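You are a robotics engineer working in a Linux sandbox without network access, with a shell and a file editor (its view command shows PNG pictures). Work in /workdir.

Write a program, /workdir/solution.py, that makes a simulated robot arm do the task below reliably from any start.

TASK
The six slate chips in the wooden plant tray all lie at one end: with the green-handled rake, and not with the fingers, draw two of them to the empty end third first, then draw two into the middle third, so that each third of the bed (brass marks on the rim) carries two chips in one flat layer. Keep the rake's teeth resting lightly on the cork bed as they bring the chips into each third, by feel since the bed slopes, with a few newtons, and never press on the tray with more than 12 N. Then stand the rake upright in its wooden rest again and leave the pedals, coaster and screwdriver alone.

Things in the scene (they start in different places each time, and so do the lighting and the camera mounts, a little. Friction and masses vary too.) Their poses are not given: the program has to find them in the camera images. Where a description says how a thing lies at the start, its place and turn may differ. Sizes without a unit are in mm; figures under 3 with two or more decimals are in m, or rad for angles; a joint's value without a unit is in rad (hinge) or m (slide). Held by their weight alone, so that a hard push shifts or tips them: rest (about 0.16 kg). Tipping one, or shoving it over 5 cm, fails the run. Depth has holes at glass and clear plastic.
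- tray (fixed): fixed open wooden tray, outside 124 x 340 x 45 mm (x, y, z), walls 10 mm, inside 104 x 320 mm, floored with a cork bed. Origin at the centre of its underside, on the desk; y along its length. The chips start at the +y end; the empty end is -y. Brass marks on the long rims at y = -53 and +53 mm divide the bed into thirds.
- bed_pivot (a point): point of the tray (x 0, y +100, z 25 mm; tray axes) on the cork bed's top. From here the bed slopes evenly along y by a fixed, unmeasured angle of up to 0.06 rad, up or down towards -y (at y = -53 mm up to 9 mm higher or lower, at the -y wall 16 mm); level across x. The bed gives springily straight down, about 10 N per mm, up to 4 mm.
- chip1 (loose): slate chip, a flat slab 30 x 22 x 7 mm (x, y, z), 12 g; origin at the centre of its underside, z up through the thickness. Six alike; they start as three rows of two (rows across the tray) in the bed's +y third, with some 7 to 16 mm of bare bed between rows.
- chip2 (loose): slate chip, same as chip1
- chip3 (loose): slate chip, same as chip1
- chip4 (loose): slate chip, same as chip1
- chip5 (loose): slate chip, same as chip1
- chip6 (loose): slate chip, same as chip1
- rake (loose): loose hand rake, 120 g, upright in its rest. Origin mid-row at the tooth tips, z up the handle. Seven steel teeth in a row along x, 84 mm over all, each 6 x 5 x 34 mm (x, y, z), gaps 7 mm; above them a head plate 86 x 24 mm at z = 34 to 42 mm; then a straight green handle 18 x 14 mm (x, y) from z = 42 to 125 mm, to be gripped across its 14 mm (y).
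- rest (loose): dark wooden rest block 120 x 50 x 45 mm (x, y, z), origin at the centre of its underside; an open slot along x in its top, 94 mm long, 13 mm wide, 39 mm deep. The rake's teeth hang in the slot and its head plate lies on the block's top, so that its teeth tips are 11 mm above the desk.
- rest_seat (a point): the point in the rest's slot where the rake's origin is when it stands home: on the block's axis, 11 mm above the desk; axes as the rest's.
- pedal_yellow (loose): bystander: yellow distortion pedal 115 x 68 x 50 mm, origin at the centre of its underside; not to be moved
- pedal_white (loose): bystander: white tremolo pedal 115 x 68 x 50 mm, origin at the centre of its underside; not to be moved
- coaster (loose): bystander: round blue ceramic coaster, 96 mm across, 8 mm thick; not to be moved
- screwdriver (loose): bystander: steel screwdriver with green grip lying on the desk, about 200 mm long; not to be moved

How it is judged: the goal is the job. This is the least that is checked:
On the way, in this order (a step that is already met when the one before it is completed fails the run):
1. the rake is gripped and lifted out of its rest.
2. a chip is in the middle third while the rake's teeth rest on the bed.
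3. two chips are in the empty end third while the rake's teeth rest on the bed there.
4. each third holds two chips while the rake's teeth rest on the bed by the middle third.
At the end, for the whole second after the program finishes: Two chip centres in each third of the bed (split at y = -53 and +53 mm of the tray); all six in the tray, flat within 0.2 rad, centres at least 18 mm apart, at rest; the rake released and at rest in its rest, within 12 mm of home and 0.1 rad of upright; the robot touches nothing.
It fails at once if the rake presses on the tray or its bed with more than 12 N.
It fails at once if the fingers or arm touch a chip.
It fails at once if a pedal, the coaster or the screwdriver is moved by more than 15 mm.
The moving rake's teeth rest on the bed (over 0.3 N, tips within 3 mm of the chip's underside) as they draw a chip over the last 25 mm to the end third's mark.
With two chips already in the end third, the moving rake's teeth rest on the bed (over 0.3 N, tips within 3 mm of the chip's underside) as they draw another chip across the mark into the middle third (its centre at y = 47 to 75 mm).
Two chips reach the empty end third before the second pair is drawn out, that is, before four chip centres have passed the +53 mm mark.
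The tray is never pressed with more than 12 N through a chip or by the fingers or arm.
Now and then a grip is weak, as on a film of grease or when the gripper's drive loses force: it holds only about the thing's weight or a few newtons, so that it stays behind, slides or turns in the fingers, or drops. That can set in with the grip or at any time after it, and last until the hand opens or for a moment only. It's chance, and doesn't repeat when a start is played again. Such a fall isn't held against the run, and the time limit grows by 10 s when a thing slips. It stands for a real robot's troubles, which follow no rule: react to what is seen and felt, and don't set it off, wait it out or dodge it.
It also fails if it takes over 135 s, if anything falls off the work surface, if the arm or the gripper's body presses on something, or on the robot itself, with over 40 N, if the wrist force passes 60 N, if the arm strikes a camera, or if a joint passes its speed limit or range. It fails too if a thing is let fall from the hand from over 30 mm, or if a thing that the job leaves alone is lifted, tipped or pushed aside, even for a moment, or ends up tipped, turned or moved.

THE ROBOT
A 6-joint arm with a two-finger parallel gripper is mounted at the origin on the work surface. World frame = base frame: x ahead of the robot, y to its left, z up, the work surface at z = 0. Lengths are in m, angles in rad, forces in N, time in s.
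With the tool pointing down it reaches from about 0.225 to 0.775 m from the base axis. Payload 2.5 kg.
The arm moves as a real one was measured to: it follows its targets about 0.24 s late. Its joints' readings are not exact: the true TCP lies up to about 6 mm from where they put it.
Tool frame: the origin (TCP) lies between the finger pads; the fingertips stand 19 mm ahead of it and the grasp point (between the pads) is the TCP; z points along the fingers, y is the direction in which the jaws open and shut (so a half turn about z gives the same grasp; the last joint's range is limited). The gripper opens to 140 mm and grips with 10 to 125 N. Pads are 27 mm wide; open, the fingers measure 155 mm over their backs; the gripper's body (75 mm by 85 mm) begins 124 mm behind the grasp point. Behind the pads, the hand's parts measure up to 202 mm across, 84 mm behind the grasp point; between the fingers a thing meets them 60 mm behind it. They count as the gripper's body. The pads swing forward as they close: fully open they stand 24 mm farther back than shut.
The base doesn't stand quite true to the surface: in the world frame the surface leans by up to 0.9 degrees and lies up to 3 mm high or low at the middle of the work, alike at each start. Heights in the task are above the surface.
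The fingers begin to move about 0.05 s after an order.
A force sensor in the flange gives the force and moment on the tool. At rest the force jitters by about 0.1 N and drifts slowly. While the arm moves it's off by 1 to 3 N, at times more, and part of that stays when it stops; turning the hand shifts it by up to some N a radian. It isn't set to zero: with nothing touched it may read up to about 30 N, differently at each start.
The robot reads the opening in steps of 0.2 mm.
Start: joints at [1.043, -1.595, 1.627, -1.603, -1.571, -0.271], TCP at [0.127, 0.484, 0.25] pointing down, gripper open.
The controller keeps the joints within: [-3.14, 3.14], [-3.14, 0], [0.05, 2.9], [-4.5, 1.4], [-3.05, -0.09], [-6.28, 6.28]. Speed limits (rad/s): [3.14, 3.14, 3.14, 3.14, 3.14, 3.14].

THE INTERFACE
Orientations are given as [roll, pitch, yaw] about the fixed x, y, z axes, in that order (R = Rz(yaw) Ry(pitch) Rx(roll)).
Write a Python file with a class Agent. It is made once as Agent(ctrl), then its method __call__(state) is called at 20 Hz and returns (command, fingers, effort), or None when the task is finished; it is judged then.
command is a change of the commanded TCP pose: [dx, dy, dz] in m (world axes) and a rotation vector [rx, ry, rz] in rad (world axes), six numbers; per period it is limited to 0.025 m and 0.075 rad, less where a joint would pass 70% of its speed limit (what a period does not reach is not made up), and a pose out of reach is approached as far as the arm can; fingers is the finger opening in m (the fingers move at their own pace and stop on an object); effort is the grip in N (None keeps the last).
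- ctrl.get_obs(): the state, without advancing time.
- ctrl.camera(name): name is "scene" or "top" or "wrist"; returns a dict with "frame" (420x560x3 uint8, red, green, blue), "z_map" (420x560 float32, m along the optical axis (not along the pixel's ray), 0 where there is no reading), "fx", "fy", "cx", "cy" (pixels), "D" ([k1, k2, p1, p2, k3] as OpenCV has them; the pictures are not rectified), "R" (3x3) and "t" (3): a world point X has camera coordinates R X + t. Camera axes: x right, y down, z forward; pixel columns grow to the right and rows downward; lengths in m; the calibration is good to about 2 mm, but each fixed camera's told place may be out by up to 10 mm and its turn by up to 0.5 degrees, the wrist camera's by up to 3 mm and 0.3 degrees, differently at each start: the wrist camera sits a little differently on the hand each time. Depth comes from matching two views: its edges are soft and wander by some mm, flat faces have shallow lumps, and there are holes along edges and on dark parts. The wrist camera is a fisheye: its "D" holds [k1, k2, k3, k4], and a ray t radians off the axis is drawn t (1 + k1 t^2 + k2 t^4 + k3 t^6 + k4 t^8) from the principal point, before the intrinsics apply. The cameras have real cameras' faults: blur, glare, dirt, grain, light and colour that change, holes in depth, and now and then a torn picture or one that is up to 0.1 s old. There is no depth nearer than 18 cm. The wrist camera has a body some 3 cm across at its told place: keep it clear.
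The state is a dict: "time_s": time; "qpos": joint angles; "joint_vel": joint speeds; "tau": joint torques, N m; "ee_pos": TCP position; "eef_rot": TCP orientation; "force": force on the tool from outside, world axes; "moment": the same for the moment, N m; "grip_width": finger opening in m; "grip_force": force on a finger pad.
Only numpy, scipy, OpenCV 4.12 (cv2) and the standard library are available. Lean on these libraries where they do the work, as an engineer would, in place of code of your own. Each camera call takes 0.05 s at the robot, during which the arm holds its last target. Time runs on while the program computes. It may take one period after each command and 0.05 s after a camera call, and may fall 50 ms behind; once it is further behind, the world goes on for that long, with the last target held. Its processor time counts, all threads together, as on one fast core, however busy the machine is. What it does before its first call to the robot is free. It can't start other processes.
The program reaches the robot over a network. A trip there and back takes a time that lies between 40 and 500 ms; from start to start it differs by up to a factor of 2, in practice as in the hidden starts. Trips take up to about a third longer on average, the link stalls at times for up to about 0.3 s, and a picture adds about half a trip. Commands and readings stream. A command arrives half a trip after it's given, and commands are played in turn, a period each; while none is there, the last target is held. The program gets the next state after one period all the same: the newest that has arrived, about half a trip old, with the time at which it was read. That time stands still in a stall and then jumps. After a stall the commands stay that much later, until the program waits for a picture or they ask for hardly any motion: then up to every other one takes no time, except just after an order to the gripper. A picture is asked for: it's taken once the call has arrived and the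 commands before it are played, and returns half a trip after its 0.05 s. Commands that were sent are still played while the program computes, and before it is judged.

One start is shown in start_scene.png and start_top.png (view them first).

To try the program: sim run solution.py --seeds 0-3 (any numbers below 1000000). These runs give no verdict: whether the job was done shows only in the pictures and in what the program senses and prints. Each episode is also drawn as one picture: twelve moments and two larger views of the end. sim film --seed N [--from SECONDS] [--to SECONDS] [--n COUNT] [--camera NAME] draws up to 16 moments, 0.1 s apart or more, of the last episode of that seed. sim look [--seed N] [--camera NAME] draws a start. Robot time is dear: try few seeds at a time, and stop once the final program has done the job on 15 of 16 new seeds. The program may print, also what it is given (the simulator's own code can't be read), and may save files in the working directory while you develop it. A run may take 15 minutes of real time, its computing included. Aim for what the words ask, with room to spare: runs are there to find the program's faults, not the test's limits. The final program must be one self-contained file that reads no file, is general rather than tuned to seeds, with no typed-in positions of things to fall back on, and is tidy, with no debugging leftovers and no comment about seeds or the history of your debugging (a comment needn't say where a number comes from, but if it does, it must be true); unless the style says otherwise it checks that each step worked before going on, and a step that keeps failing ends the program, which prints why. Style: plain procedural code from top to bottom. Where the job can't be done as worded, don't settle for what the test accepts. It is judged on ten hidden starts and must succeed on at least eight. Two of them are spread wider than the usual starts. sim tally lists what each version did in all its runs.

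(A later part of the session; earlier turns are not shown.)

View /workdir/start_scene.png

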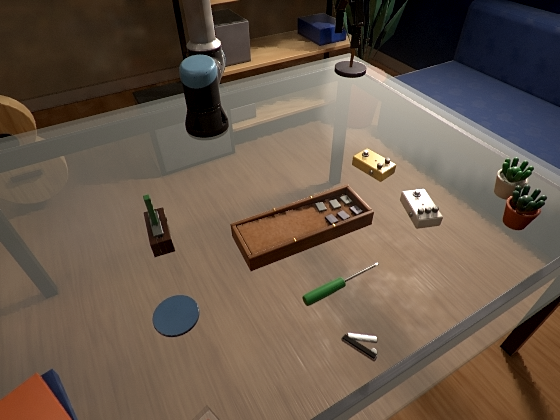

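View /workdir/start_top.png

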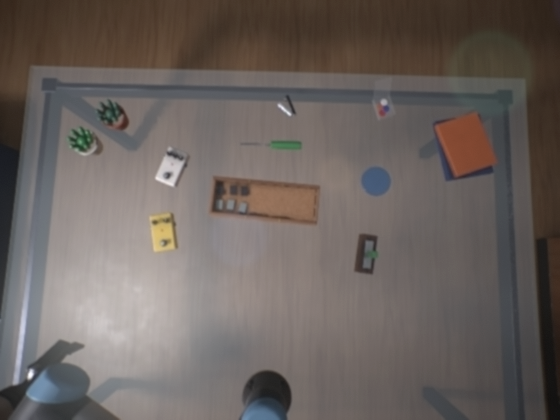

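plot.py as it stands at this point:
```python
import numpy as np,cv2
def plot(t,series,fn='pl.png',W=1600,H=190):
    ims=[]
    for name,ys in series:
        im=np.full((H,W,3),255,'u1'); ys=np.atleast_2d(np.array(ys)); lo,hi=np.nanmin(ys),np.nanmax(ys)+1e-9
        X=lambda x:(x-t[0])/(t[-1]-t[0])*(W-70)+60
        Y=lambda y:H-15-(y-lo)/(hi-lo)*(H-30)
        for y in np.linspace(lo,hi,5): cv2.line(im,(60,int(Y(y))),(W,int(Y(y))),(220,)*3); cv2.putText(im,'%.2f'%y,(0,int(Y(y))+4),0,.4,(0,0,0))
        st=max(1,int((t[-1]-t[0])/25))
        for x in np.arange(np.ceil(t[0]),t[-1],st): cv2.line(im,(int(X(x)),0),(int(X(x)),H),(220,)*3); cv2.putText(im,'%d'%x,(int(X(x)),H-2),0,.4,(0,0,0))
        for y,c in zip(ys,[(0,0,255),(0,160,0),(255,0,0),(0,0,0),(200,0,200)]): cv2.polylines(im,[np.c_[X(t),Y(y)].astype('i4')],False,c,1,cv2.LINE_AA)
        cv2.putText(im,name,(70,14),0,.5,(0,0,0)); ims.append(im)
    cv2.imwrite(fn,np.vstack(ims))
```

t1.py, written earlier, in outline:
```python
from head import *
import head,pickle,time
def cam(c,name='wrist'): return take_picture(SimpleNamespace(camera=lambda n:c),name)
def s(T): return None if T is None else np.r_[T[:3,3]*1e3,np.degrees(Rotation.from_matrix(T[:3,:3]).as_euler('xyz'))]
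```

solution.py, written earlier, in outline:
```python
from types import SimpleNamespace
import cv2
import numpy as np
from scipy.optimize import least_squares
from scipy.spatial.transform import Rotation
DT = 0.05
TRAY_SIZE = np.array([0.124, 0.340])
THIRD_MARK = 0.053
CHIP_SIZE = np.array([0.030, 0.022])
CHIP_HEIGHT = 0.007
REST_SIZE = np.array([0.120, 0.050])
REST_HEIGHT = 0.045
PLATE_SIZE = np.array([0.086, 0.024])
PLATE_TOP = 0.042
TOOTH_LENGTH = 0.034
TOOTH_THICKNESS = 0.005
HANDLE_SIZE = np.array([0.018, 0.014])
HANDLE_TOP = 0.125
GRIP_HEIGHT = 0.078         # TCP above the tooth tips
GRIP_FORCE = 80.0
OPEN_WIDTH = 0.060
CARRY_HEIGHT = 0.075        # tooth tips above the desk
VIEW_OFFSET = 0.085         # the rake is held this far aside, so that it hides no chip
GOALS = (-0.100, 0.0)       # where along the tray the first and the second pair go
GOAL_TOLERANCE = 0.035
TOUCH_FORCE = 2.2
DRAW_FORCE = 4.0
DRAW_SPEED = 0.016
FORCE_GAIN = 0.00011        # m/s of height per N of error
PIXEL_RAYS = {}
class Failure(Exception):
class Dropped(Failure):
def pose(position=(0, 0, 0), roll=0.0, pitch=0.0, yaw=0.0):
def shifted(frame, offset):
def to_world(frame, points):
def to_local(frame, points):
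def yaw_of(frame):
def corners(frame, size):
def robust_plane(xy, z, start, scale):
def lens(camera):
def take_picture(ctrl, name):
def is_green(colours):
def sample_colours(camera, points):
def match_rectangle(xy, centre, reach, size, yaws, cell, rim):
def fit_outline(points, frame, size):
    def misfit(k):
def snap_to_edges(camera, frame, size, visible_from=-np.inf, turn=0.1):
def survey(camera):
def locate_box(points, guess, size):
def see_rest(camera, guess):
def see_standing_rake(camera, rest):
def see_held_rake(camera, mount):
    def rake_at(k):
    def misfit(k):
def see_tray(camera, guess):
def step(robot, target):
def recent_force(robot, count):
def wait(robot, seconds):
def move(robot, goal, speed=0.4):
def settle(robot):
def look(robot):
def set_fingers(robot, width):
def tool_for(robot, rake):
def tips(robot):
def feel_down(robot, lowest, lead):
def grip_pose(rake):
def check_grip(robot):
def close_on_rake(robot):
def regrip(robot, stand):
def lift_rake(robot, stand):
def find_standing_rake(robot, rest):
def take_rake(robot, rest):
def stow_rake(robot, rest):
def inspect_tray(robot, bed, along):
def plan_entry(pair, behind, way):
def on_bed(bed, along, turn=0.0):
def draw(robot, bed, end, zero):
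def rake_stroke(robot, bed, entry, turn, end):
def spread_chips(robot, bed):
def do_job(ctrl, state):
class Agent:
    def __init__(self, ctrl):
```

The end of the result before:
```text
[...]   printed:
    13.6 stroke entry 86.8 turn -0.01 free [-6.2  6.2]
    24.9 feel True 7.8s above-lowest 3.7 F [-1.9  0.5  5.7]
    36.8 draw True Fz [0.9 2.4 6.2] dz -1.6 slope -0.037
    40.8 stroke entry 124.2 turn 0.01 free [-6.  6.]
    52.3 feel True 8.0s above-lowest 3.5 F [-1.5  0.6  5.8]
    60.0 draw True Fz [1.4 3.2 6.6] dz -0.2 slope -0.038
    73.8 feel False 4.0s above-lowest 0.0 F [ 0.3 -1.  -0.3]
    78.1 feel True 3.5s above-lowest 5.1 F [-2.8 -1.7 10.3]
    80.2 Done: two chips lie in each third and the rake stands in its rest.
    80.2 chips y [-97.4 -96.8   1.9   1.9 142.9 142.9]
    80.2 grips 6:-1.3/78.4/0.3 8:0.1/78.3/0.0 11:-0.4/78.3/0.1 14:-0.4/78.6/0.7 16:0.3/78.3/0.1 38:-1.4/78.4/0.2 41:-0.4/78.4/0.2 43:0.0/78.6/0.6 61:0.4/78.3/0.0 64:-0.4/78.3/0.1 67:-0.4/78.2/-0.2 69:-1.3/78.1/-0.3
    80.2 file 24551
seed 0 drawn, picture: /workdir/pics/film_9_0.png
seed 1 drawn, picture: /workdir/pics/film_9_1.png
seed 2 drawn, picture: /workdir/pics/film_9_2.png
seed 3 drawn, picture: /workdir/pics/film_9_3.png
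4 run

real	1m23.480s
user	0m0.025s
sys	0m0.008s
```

```bash
cd /workdir; cat > pd.py <<'E'
import pickle,sys,numpy as np,cv2
from plot import plot
from solution import to_local
ims=[]
for f in sys.argv[1:]:
    pics,L,ev,m=pickle.load(open(f'd/r_{f}.pkl','rb')); row=[]
    for e in [e for e in ev if e[0]=='draw'][:2]:
        _,i,j,zero,bed=e; M=L[i-60:j]
        c=to_local(bed,M[:,2:5]); p=to_local(bed,M[:,5:8]); 
        plot(M[:,1],[(f+' F',(M[:,8:11]-zero).T),('z cmd, meas',np.array([c[:,2]-c[60,2],p[:,2]-c[60,2]])*1e3)],'t.png',W=900,H=170); row.append(cv2.imread('t.png'))
    ims.append(np.hstack(row))
cv2.imwrite('pl.png',np.vstack(ims))
E
python3 pd.py 29452 4818 2278 24551
```

View /workdir/pl.png

View /workdir/pics/film_9_1.png

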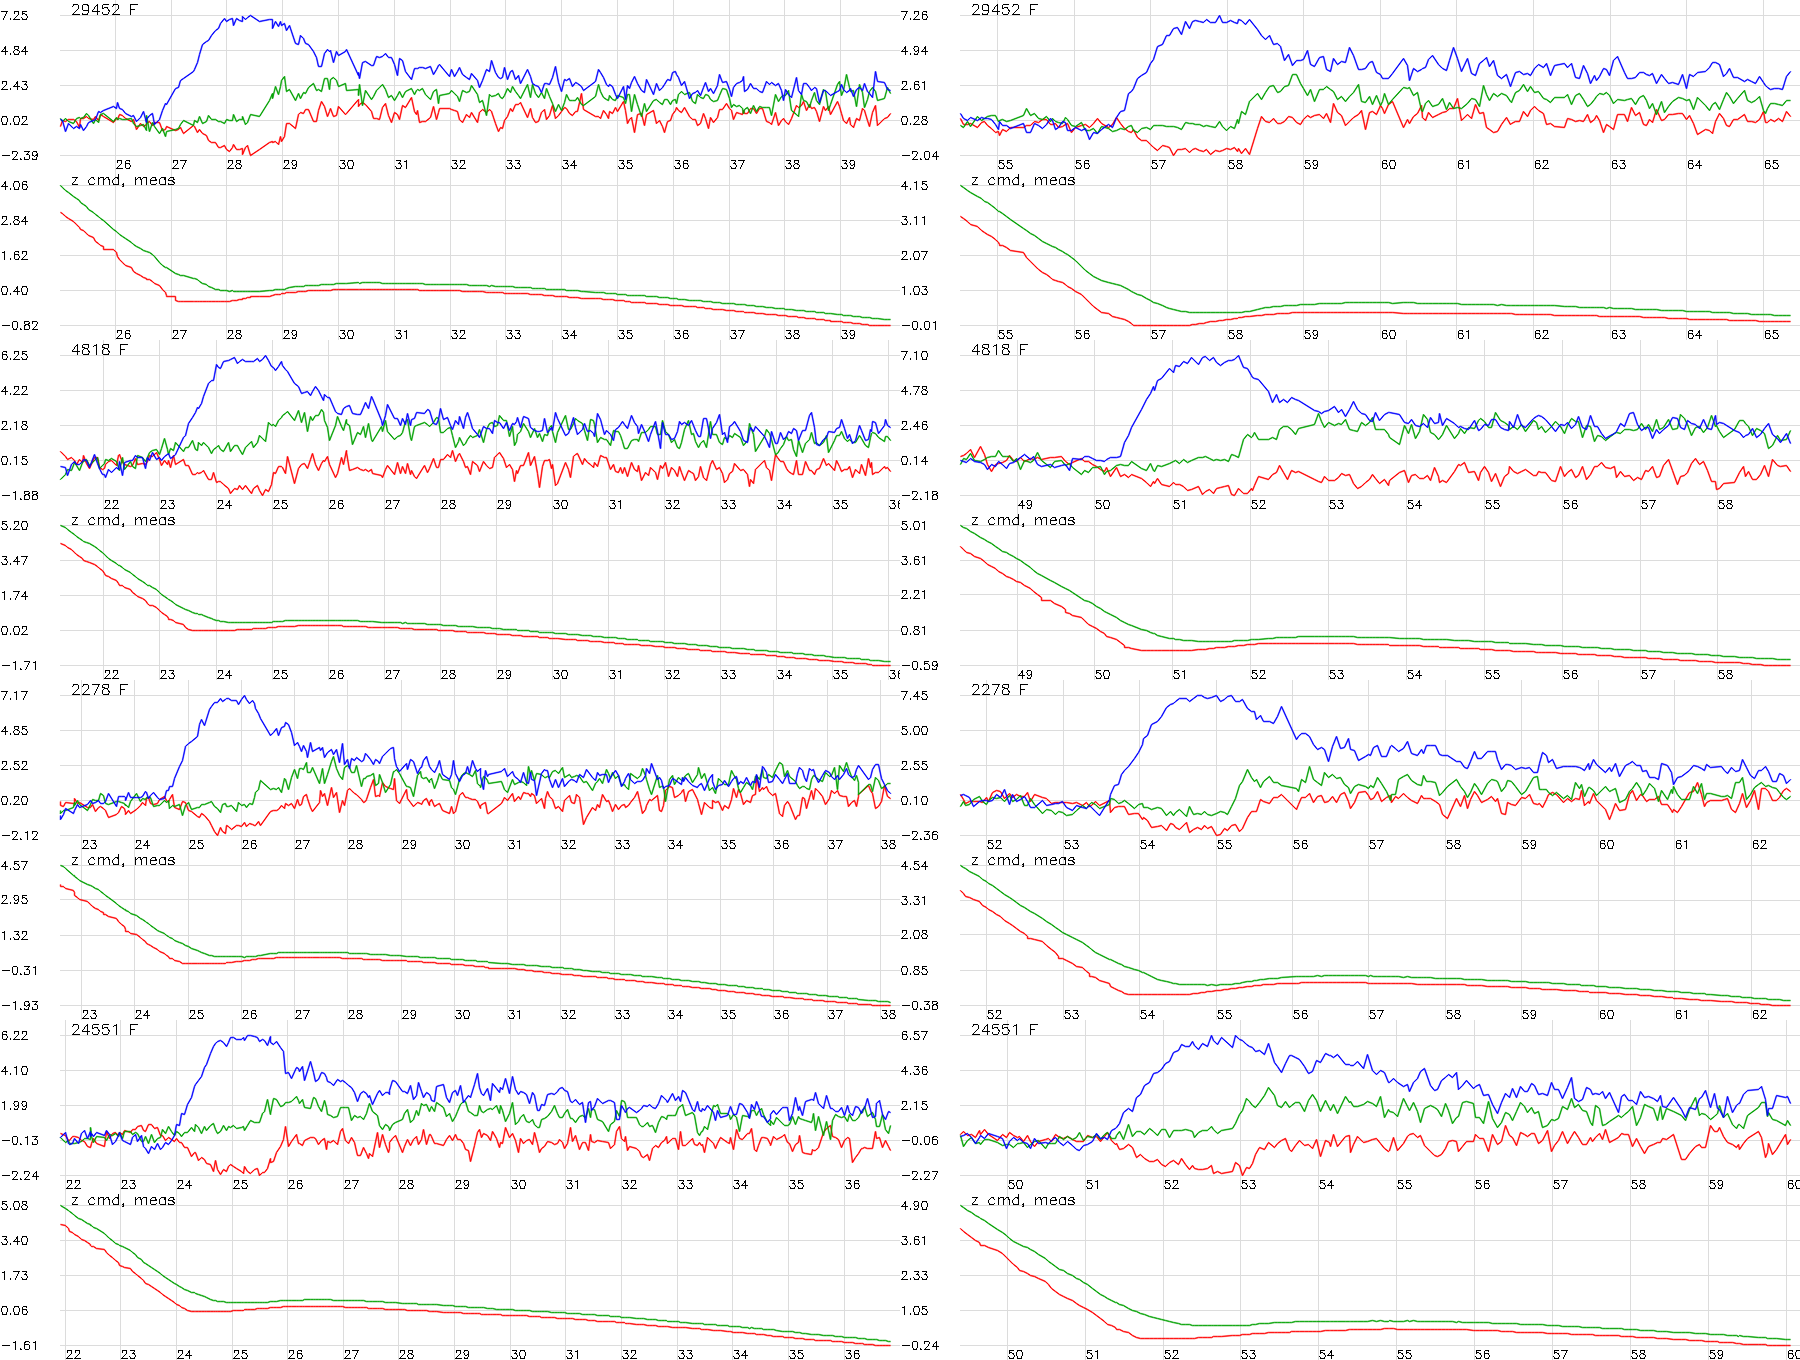

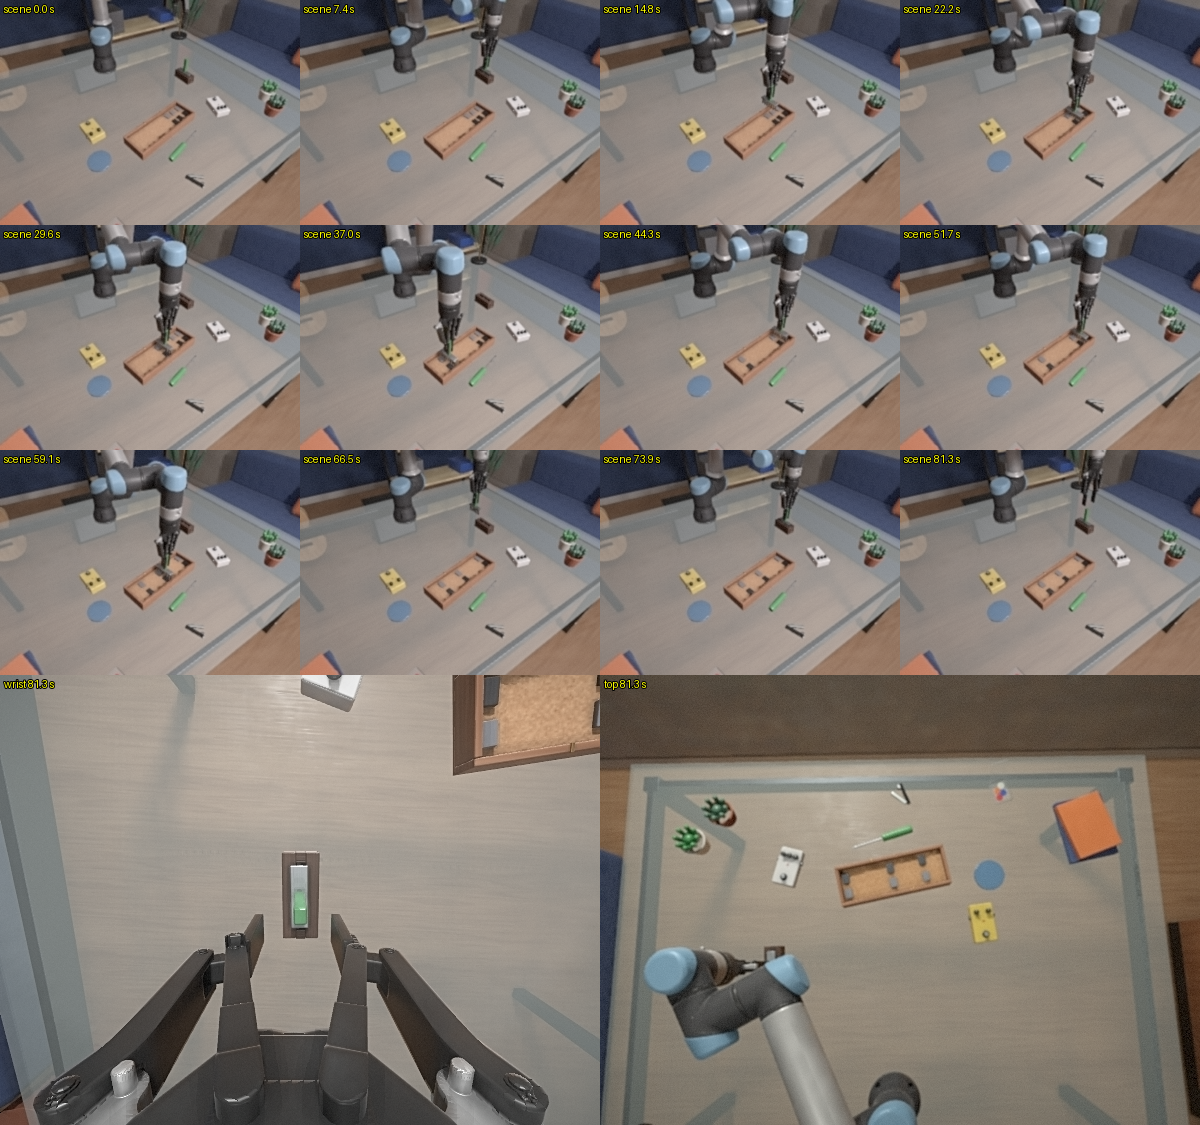

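```bash
cd /workdir; cat > t2.py <<'E'
import pickle,sys,numpy as np,cv2
from solution import *
np.set_printoptions(precision=1,suppress=True,linewidth=200)
def cam(c): return take_picture(SimpleNamespace(camera=lambda n:c),c['name'])
for f in sys.argv[1:]:
    pics,L,ev,m=pickle.load(open(f'd/r_{f}.pkl','rb'))
    bed=[e for e in ev if e[0]=='draw'][0][4]; print(f)
    for c in pics[5:14]:
        c=cam(c); l=to_local(bed,c['points']); cy=to_local(bed,c['pose'][:3,3])
        b=l[(abs(l[:,0])<.04)&(abs(l[:,2])<.004)]
        r=l[(abs(l[:,0]-.057)<.003)&(l[:,2]<.05)&(l[:,2]>0)]; rz=to_world(bed,r)[:,2]
        ys=np.arange(-.13,.14,.04)
        print('%.0f'%c['time'],cy*1e3,np.array([np.median(np.r_[b[abs(b[:,1]-y)<.02,2],0]) for y in ys])*1e3,np.array([np.median(np.r_[rz[abs(r[:,1]-y)<.02],0]) for y in ys])*1e3)
E
python3 t2.py 4818 2278 24551
```

```text
4818
11 [-16.9   7.5 327.3] [-0.2 -0.2 -0.3 -0.3 -0.4 -0.3 -0.4] [48.1 48.3 48.6 48.9 49.2 49.5 49.5]
13 [-10.3  76.8 328.5] [ 0.2  0.  -0.  -0.1 -0.1  0.1 -0. ] [48.5 48.7 49.  49.  49.5 49.9 49.9]
16 [ 75.7  78.5 302.7] [ 0.1  0.   0.   0.  -0.   0.2  0. ] [48.4 48.8 49.1 49.3 49.6 50.  50.3]
38 [ 75.5 -89.5 300.9] [-0.4 -0.1 -0.5 -0.6 -0.7 -0.9 -0.7] [47.6 47.8 48.1 48.3 48.5 48.8 48.7]
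41 [ -8.  112.8 329.3] [0.2 0.3 0.1 0.  0.  0.  0.2] [48.2 48.6 49.3 49.3 49.7 50.1 50.2]
43 [ 76.5 115.4 302.8] [0.2 0.2 0.1 0.1 0.  0.1 0.5] [48.5 48.7 49.2 49.3 49.8 50.2 50.4]
61 [ 76.8  10.7 300.5] [-0.1 -0.  -0.2 -0.2 -0.1 -0.3 -0.4] [48.2 48.5 48.9 49.1 49.2 49.7 49.8]
63 [ -7.4  -5.6 327.1] [-0.2 -0.2 -0.3 -0.4 -0.5 -0.6 -0.7] [48.  48.2 48.7 48.8 49.  49.3 49.4]
66 [-209.8  402.3  333. ] [0. 0. 0. 0. 0. 0. 0.] [0. 0. 0. 0. 0. 0. 0.]
2278
11 [ -2.2  13.1 332.7] [-0.2 -0.3 -0.4 -0.6 -0.7 -0.6 -0.7] [45.4 45.8 46.4 46.5 46.9 47.4 47.5]
13 [-11.1  93.3 330.6] [ 0.   0.  -0.  -0.1 -0.1 -0.  -0.1] [46.  46.4 46.9 47.1 47.5 48.2 48.4]
16 [ 75.3  93.1 302.6] [-0.1 -0.2 -0.3 -0.4 -0.4 -0.1 -0.4] [45.6 45.9 46.5 46.8 47.3 47.7 48.2]
40 [ 74.6 -76.  300.7] [-0.9 -0.5 -1.2 -1.5 -1.6 -1.8 -1.5] [44.6 44.8 45.2 45.3 45.7 46.  46.1]
43 [ -9.1 130.2 329.5] [ 0.1  0.1  0.   0.   0.  -0.   0.1] [46.  46.3 47.  47.2 47.7 48.1 48.5]
46 [ 74.7 130.2 303. ] [-0.1  0.  -0.2 -0.2 -0.3 -0.3  0.1] [45.3 46.  46.6 46.9 47.3 48.  48.3]
64 [ 75.2  24.3 300.7] [-0.4 -0.4 -0.6 -0.6 -0.7 -1.  -1. ] [45.4 45.7 46.1 46.4 46.7 47.2 47.5]
67 [ -9.4   8.2 332.8] [-0.2 -0.2 -0.5 -0.5 -0.7 -0.8 -1. ] [45.6 45.9 46.3 46.4 47.  47.3 47.4]
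70 [-148.9  253.6  326.6] [0.  0.  0.2 0.7 0.7 0.8 0.8] [ 0.   0.   0.  41.2 42.1 30.6  0. ]
24551
12 [-12.1 -24.6 324. ] [-0.1 -0.1 -0.3 -0.5 -0.5 -0.5 -0.5] [47.5 47.9 48.3 48.5 48.8 49.1 49.5]
14 [-10.   72.2 327.7] [ 0.1  0.1 -0.  -0.1 -0.1 -0.  -0.1] [47.9 48.3 48.5 48.9 49.4 49.9 50.1]
17 [ 75.4  73.7 303.5] [ 0.1  0.1 -0.  -0.1 -0.1  0.2  0. ] [47.8 48.2 48.7 49.1 49.5 49.9 50.2]
39 [ 76.2 -96.3 300.1] [-0.2  0.3 -0.4 -0.6 -0.6 -0.8 -0.4] [47.3 47.5 48.  48.1 48.4 48.8 48.9]
41 [ -8.3 110.  329.2] [ 0.1  0.2  0.1 -0.   0.  -0.1  0.1] [47.8 48.2 48.8 48.7 49.3 50.  50.1]
44 [ 76.1 113.1 302.6] [ 0.1  0.2  0.  -0.  -0.1 -0.1  0.2] [47.7 48.2 48.8 49.  49.5 49.9 50.2]
62 [ 75.8   5.4 301.2] [ 0.   0.1 -0.2 -0.1 -0.3 -0.4 -0.5] [47.5 48.  48.6 48.8 49.2 49.6 49.8]
64 [ -7.3 -12.7 324.5] [-0.1 -0.1 -0.3 -0.3 -0.4 -0.6 -0.7] [47.4 47.7 48.3 48.5 49.  49.3 49.6]
67 [-102.3  458.7  342.1] [0. 0. 0. 0. 0. 0. 0.] [0. 0. 0. 0. 0. 0. 0.]
```

```bash
cd /workdir; cat > ex.py <<'E'

_d2=draw
def draw(robot,bed,end,zero):
    i=len(_D.log)
    c=yield from look(robot); print(_s(see_held_rake(c,robot.mount)))
    yield from _d2(robot,bed,end,zero)
    yield from wait(robot,1.5)
    c=yield from look(robot); print(_s(see_held_rake(c,robot.mount)))
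    for k in range(70): yield from step(robot,shifted(robot.target,[0,0,0.00005]))
    yield from feel_down(robot,0.0,0.0008)
    yield from wait(robot,1)
    for k in range(50): yield from step(robot,shifted(robot.target,bed[:3,1]*0.0008))
    yield from wait(robot,1)
    _D.ev[:]=[e for e in _D.ev if e[0]!='draw']+[('draw',i,len(_D.log),zero,bed)]
    raise Failure('test')
E
cat solution.py dbg.py ex.py > p2.py; sim run p2.py --seeds 1; sed -i 's/W=900,H=170/W=900*(1+(len(sys.argv)==2 and sum(e[0]=="draw" for e in ev)==1)),H=170+200*(len(sys.argv)==2)/' pd.py; python3 pd.py 4818
```

View /workdir/pl.png

```text
seed 1: ran (52.82 s, 0.68 s of it while the program computed)
  peaks (forces smoothed over 0.04 s; joint_speed as a share of its limit): {'wrist_N': 5.32, 'joint_speed': 0.21}
  printed:
    12.9 stroke entry 84.7 turn 0.01 free [-5.3  5.3]
    24.1 feel True 7.8s above-lowest 3.6 F [-1.2  1.1  5.8]
    24.6 [ -0.2  -0.5  78.4 180.    0.5   0. ]
    36.8 draw True Fz [0.2 2.3 6.4] dz -1.6 slope -0.014
    38.7 [  0.3  -0.7  78.5 180.    0.7   0. ]
    46.7 feel True 3.9s above-lowest 28.9 F [-0.6 -0.6  3.2]
    51.2 Stopped: test.
    51.2 chips y [ 66.2  67.  102.4 102.5 142.3 142.5]
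    51.2 grips 6:-3.1/78.4/0.7 7:-0.3/78.4/0.7 11:-1.9/78.6/0.9 13:-1.9/78.6/0.9 15:-3.3/78.4/0.5 25:-0.5/78.4/0.5 39:-0.7/78.5/0.7
    51.2 file 4818
seed 1 drawn, picture: /workdir/pics/film_10_1.png
1 run
```

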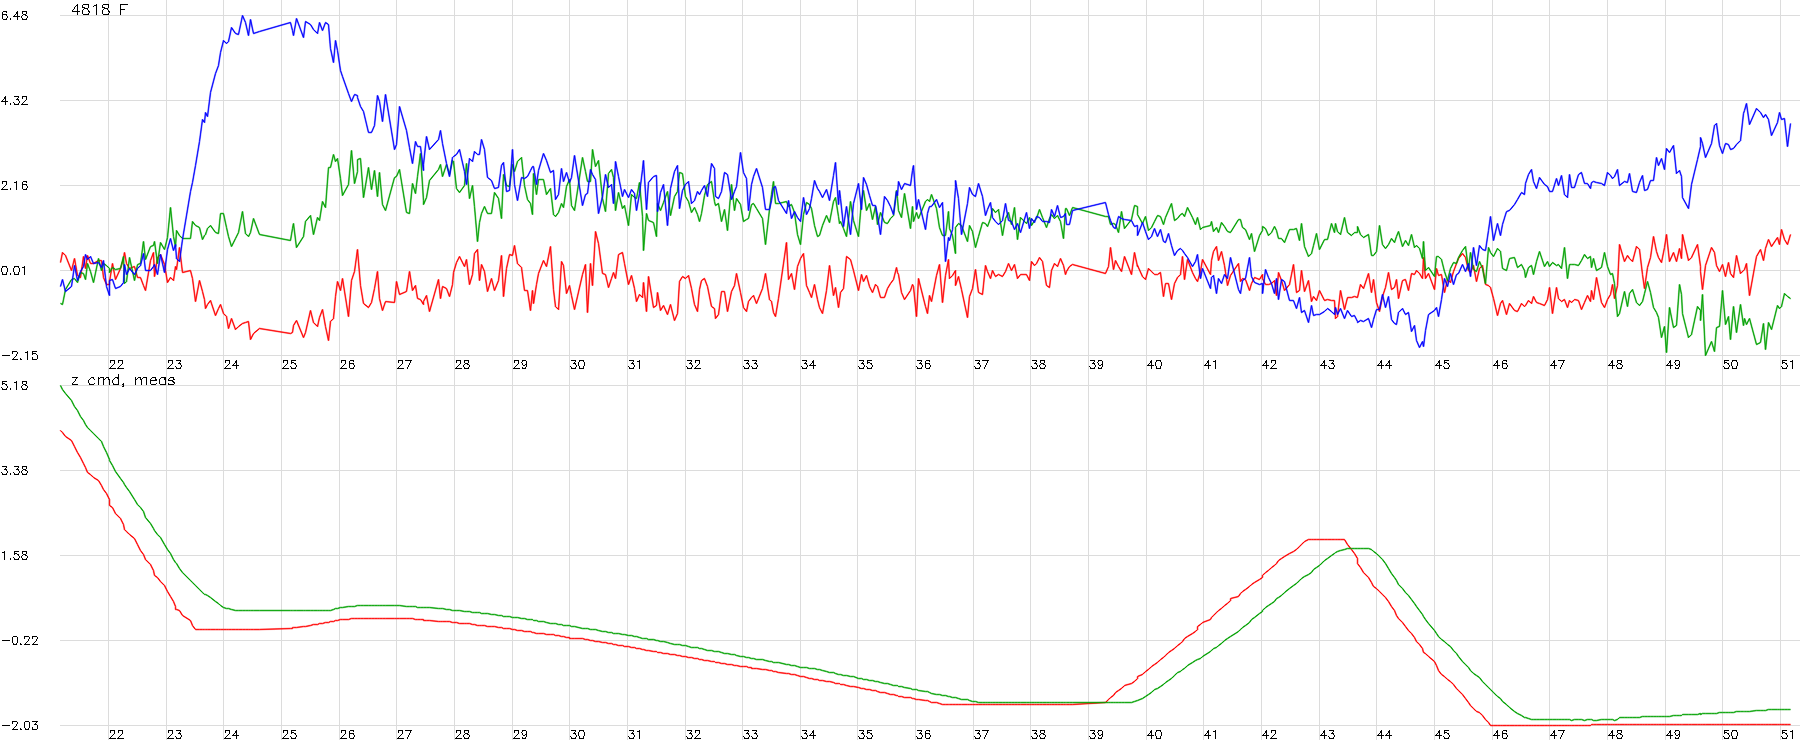

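```bash
cd /workdir; cat > t3.py <<'E'
import pickle,sys,numpy as np,cv2
import solution as S
from solution import *
np.set_printoptions(precision=1,suppress=True,linewidth=200)
def cam(c): return take_picture(SimpleNamespace(camera=lambda n:c),c['name'])
snap=S.snap_to_edges; rows=[]
for f in sys.argv[1:]:
    pics,L,ev,m=pickle.load(open(f'd/r_{f}.pkl','rb'))
    A=[];B=[];row=[]
    for e in ev:
        if e[0]!='grip': continue
        c=cam(pics[e[3]]); S.snap_to_edges=snap; A.append(S.see_held_rake(c,m)[1,3])
        S.snap_to_edges=lambda c,h,*a,**k:h; g=S.see_held_rake(c,m); B.append(g[1,3])
        g=pose([0,0,g[2,3]],roll=np.pi)
        X,Y=np.mgrid[.055:-.005:-.0002,.02:-.02:-.0002]
        im=sample_colours(c,to_world(c['pose']@np.linalg.inv(m)@g,np.dstack([X,Y,X*0+.042])))
        row.append(np.clip(im[...,::-1]*130/im.mean(),0,255).astype('u1'))
    print(f,np.array(A)*1e3,'\n    ',np.array(B)*1e3); rows.append(np.hstack(row[:7]))
cv2.imwrite('m.png',np.vstack(rows))
E
python3 t3.py 29452 4818 2278 24551
```

View /workdir/m.png

```text
29452 [ 0.2  0.5  0.2  0.3  0.4  0.8  0.4  0.3  0.4  0.4  0.4 -0.4] 
     [0.8 0.5 0.8 0.5 0.6 0.6 0.8 0.5 0.6 0.8 0.6 0.6]
4818 [-3.1 -0.3 -1.9 -1.9 -3.3 -0.5 -0.7] 
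     [-1.9 -1.9 -2.1 -1.9 -2.1 -1.9 -1.9]
2278 [ 0.1  1.   0.9  0.1  0.9  0.1 -0.1  0.9 -0.   0.1  0.9  0.1] 
     [0.9 1.2 0.9 0.9 1.1 1.1 1.1 1.1 1.2 0.9 1.1 0.9]
24551 [-1.3  0.1 -0.4 -0.4  0.3 -1.4 -0.4  0.   0.4 -0.4 -0.4 -1.3] 
     [-0.5  0.1 -0.2 -0.2 -0.1 -0.2 -0.2 -0.2 -0.2 -0.2 -0.2 -0.1]
```

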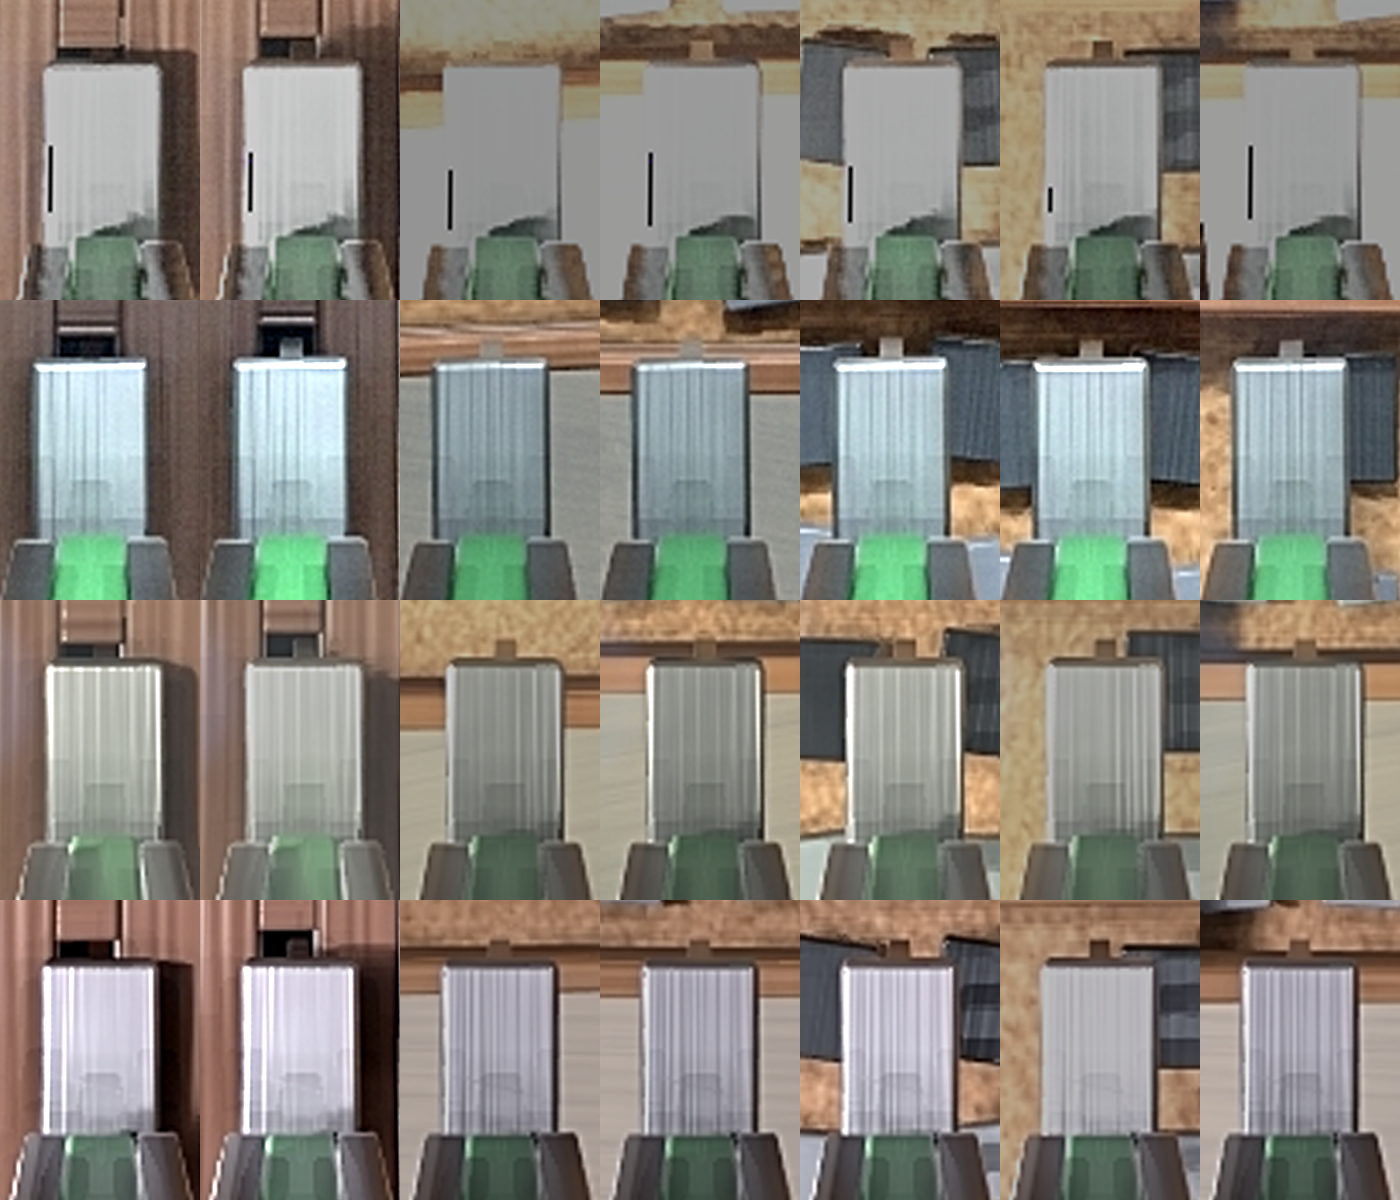

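```bash
cd /workdir; cat > t4.py <<'E'
import pickle,sys,numpy as np,cv2
import solution as S
from solution import *
from t1 import draw
np.set_printoptions(precision=1,suppress=True,linewidth=200)
def cam(c): return take_picture(SimpleNamespace(camera=lambda n:c),c['name'])
snap=S.snap_to_edges; rows=[]
for f in sys.argv[1:]:
    pics,L,ev,m=pickle.load(open(f'd/r_{f}.pkl','rb')); row=[]
    for e in [e for e in ev if e[0]=='tray'][1:3]:
        c=cam(pics[e[3]]); im=cv2.resize(c['frame'][...,::-1],None,fx=6,fy=6,interpolation=cv2.INTER_CUBIC); im=np.clip(im*(120/im.mean()),0,255).astype('u1'); D=[]
        def sn(c,fr,size):
            l=to_local(fr,c['points']); l=l[(abs(l[:,:2])<CHIP_SIZE/2+.002).all(1)&(abs(l[:,2])<.003)]
            a=fr@pose([*l[:,:2].mean(0),0]); b=snap(c,fr,size)
            draw(c,im,a,size,(0,255,0),6); draw(c,im,b,size,(0,0,255),6); D.append(np.r_[to_local(a,b[:3,3])[:2]*1e3,np.degrees(yaw_of(b)-yaw_of(a))]); return b
        S.snap_to_edges=sn; see_tray(c,e[4]); print(f,np.array(D).T.ravel())
        row.append(im[250:900,1200:2100])
    rows.append(np.hstack(row+row)[:,:1800])
cv2.imwrite('m.png',np.vstack(rows[:3]))
E
python3 t4.py 29452  2278 24551 4818
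```

View /workdir/m.png

```text
29452 [-0.2 -0.3 -0.3 -0.4  0.1  0.3  0.8  0.6  0.3  0.1  0.2 -0.   0.  -3.4  1.1 -3.4 -1.1  1.1]
29452 [ 0.2 -0.3 -0.3 -0.2  0.3 -0.4  0.7 -0.1  0.  -0.2  0.   0.6 -1.1  1.1  4.6  2.3  1.1 -4.6]
2278 [-0.1 -0.2 -0.2  0.3  0.6  0.4  0.2  0.1  0.1 -0.9  0.2  0.3  1.1 -1.1 -1.1 -2.3 -2.3  2.3]
2278 [ 0.6 -0.2  0.1 -0.4  0.2 -0.   0.5  0.  -0.7  0.4  0.  -0.2 -1.1  0.  -4.6  0.  -2.3  3.4]
24551 [-0.2  0.1  0.   0.5  1.   0.2  0.3 -0.6  0.6  0.1  0.2  0.8  1.1  1.1 -1.1  1.1  2.3  1.1]
24551 [-0.3 -1.1 -0.8  0.4  0.  -0.4 -0.2  0.2  0.4  0.1  0.4  0.2 -4.6 -4.6  0.   1.1  0.   1.1]
4818 [ 0.3 -0.5 -0.3  0.2 -0.   0.6 -0.1 -0.1 -0.6 -0.3 -0.1 -0.1 -1.1  2.3  3.4 -1.1 -1.1  1.1]
```

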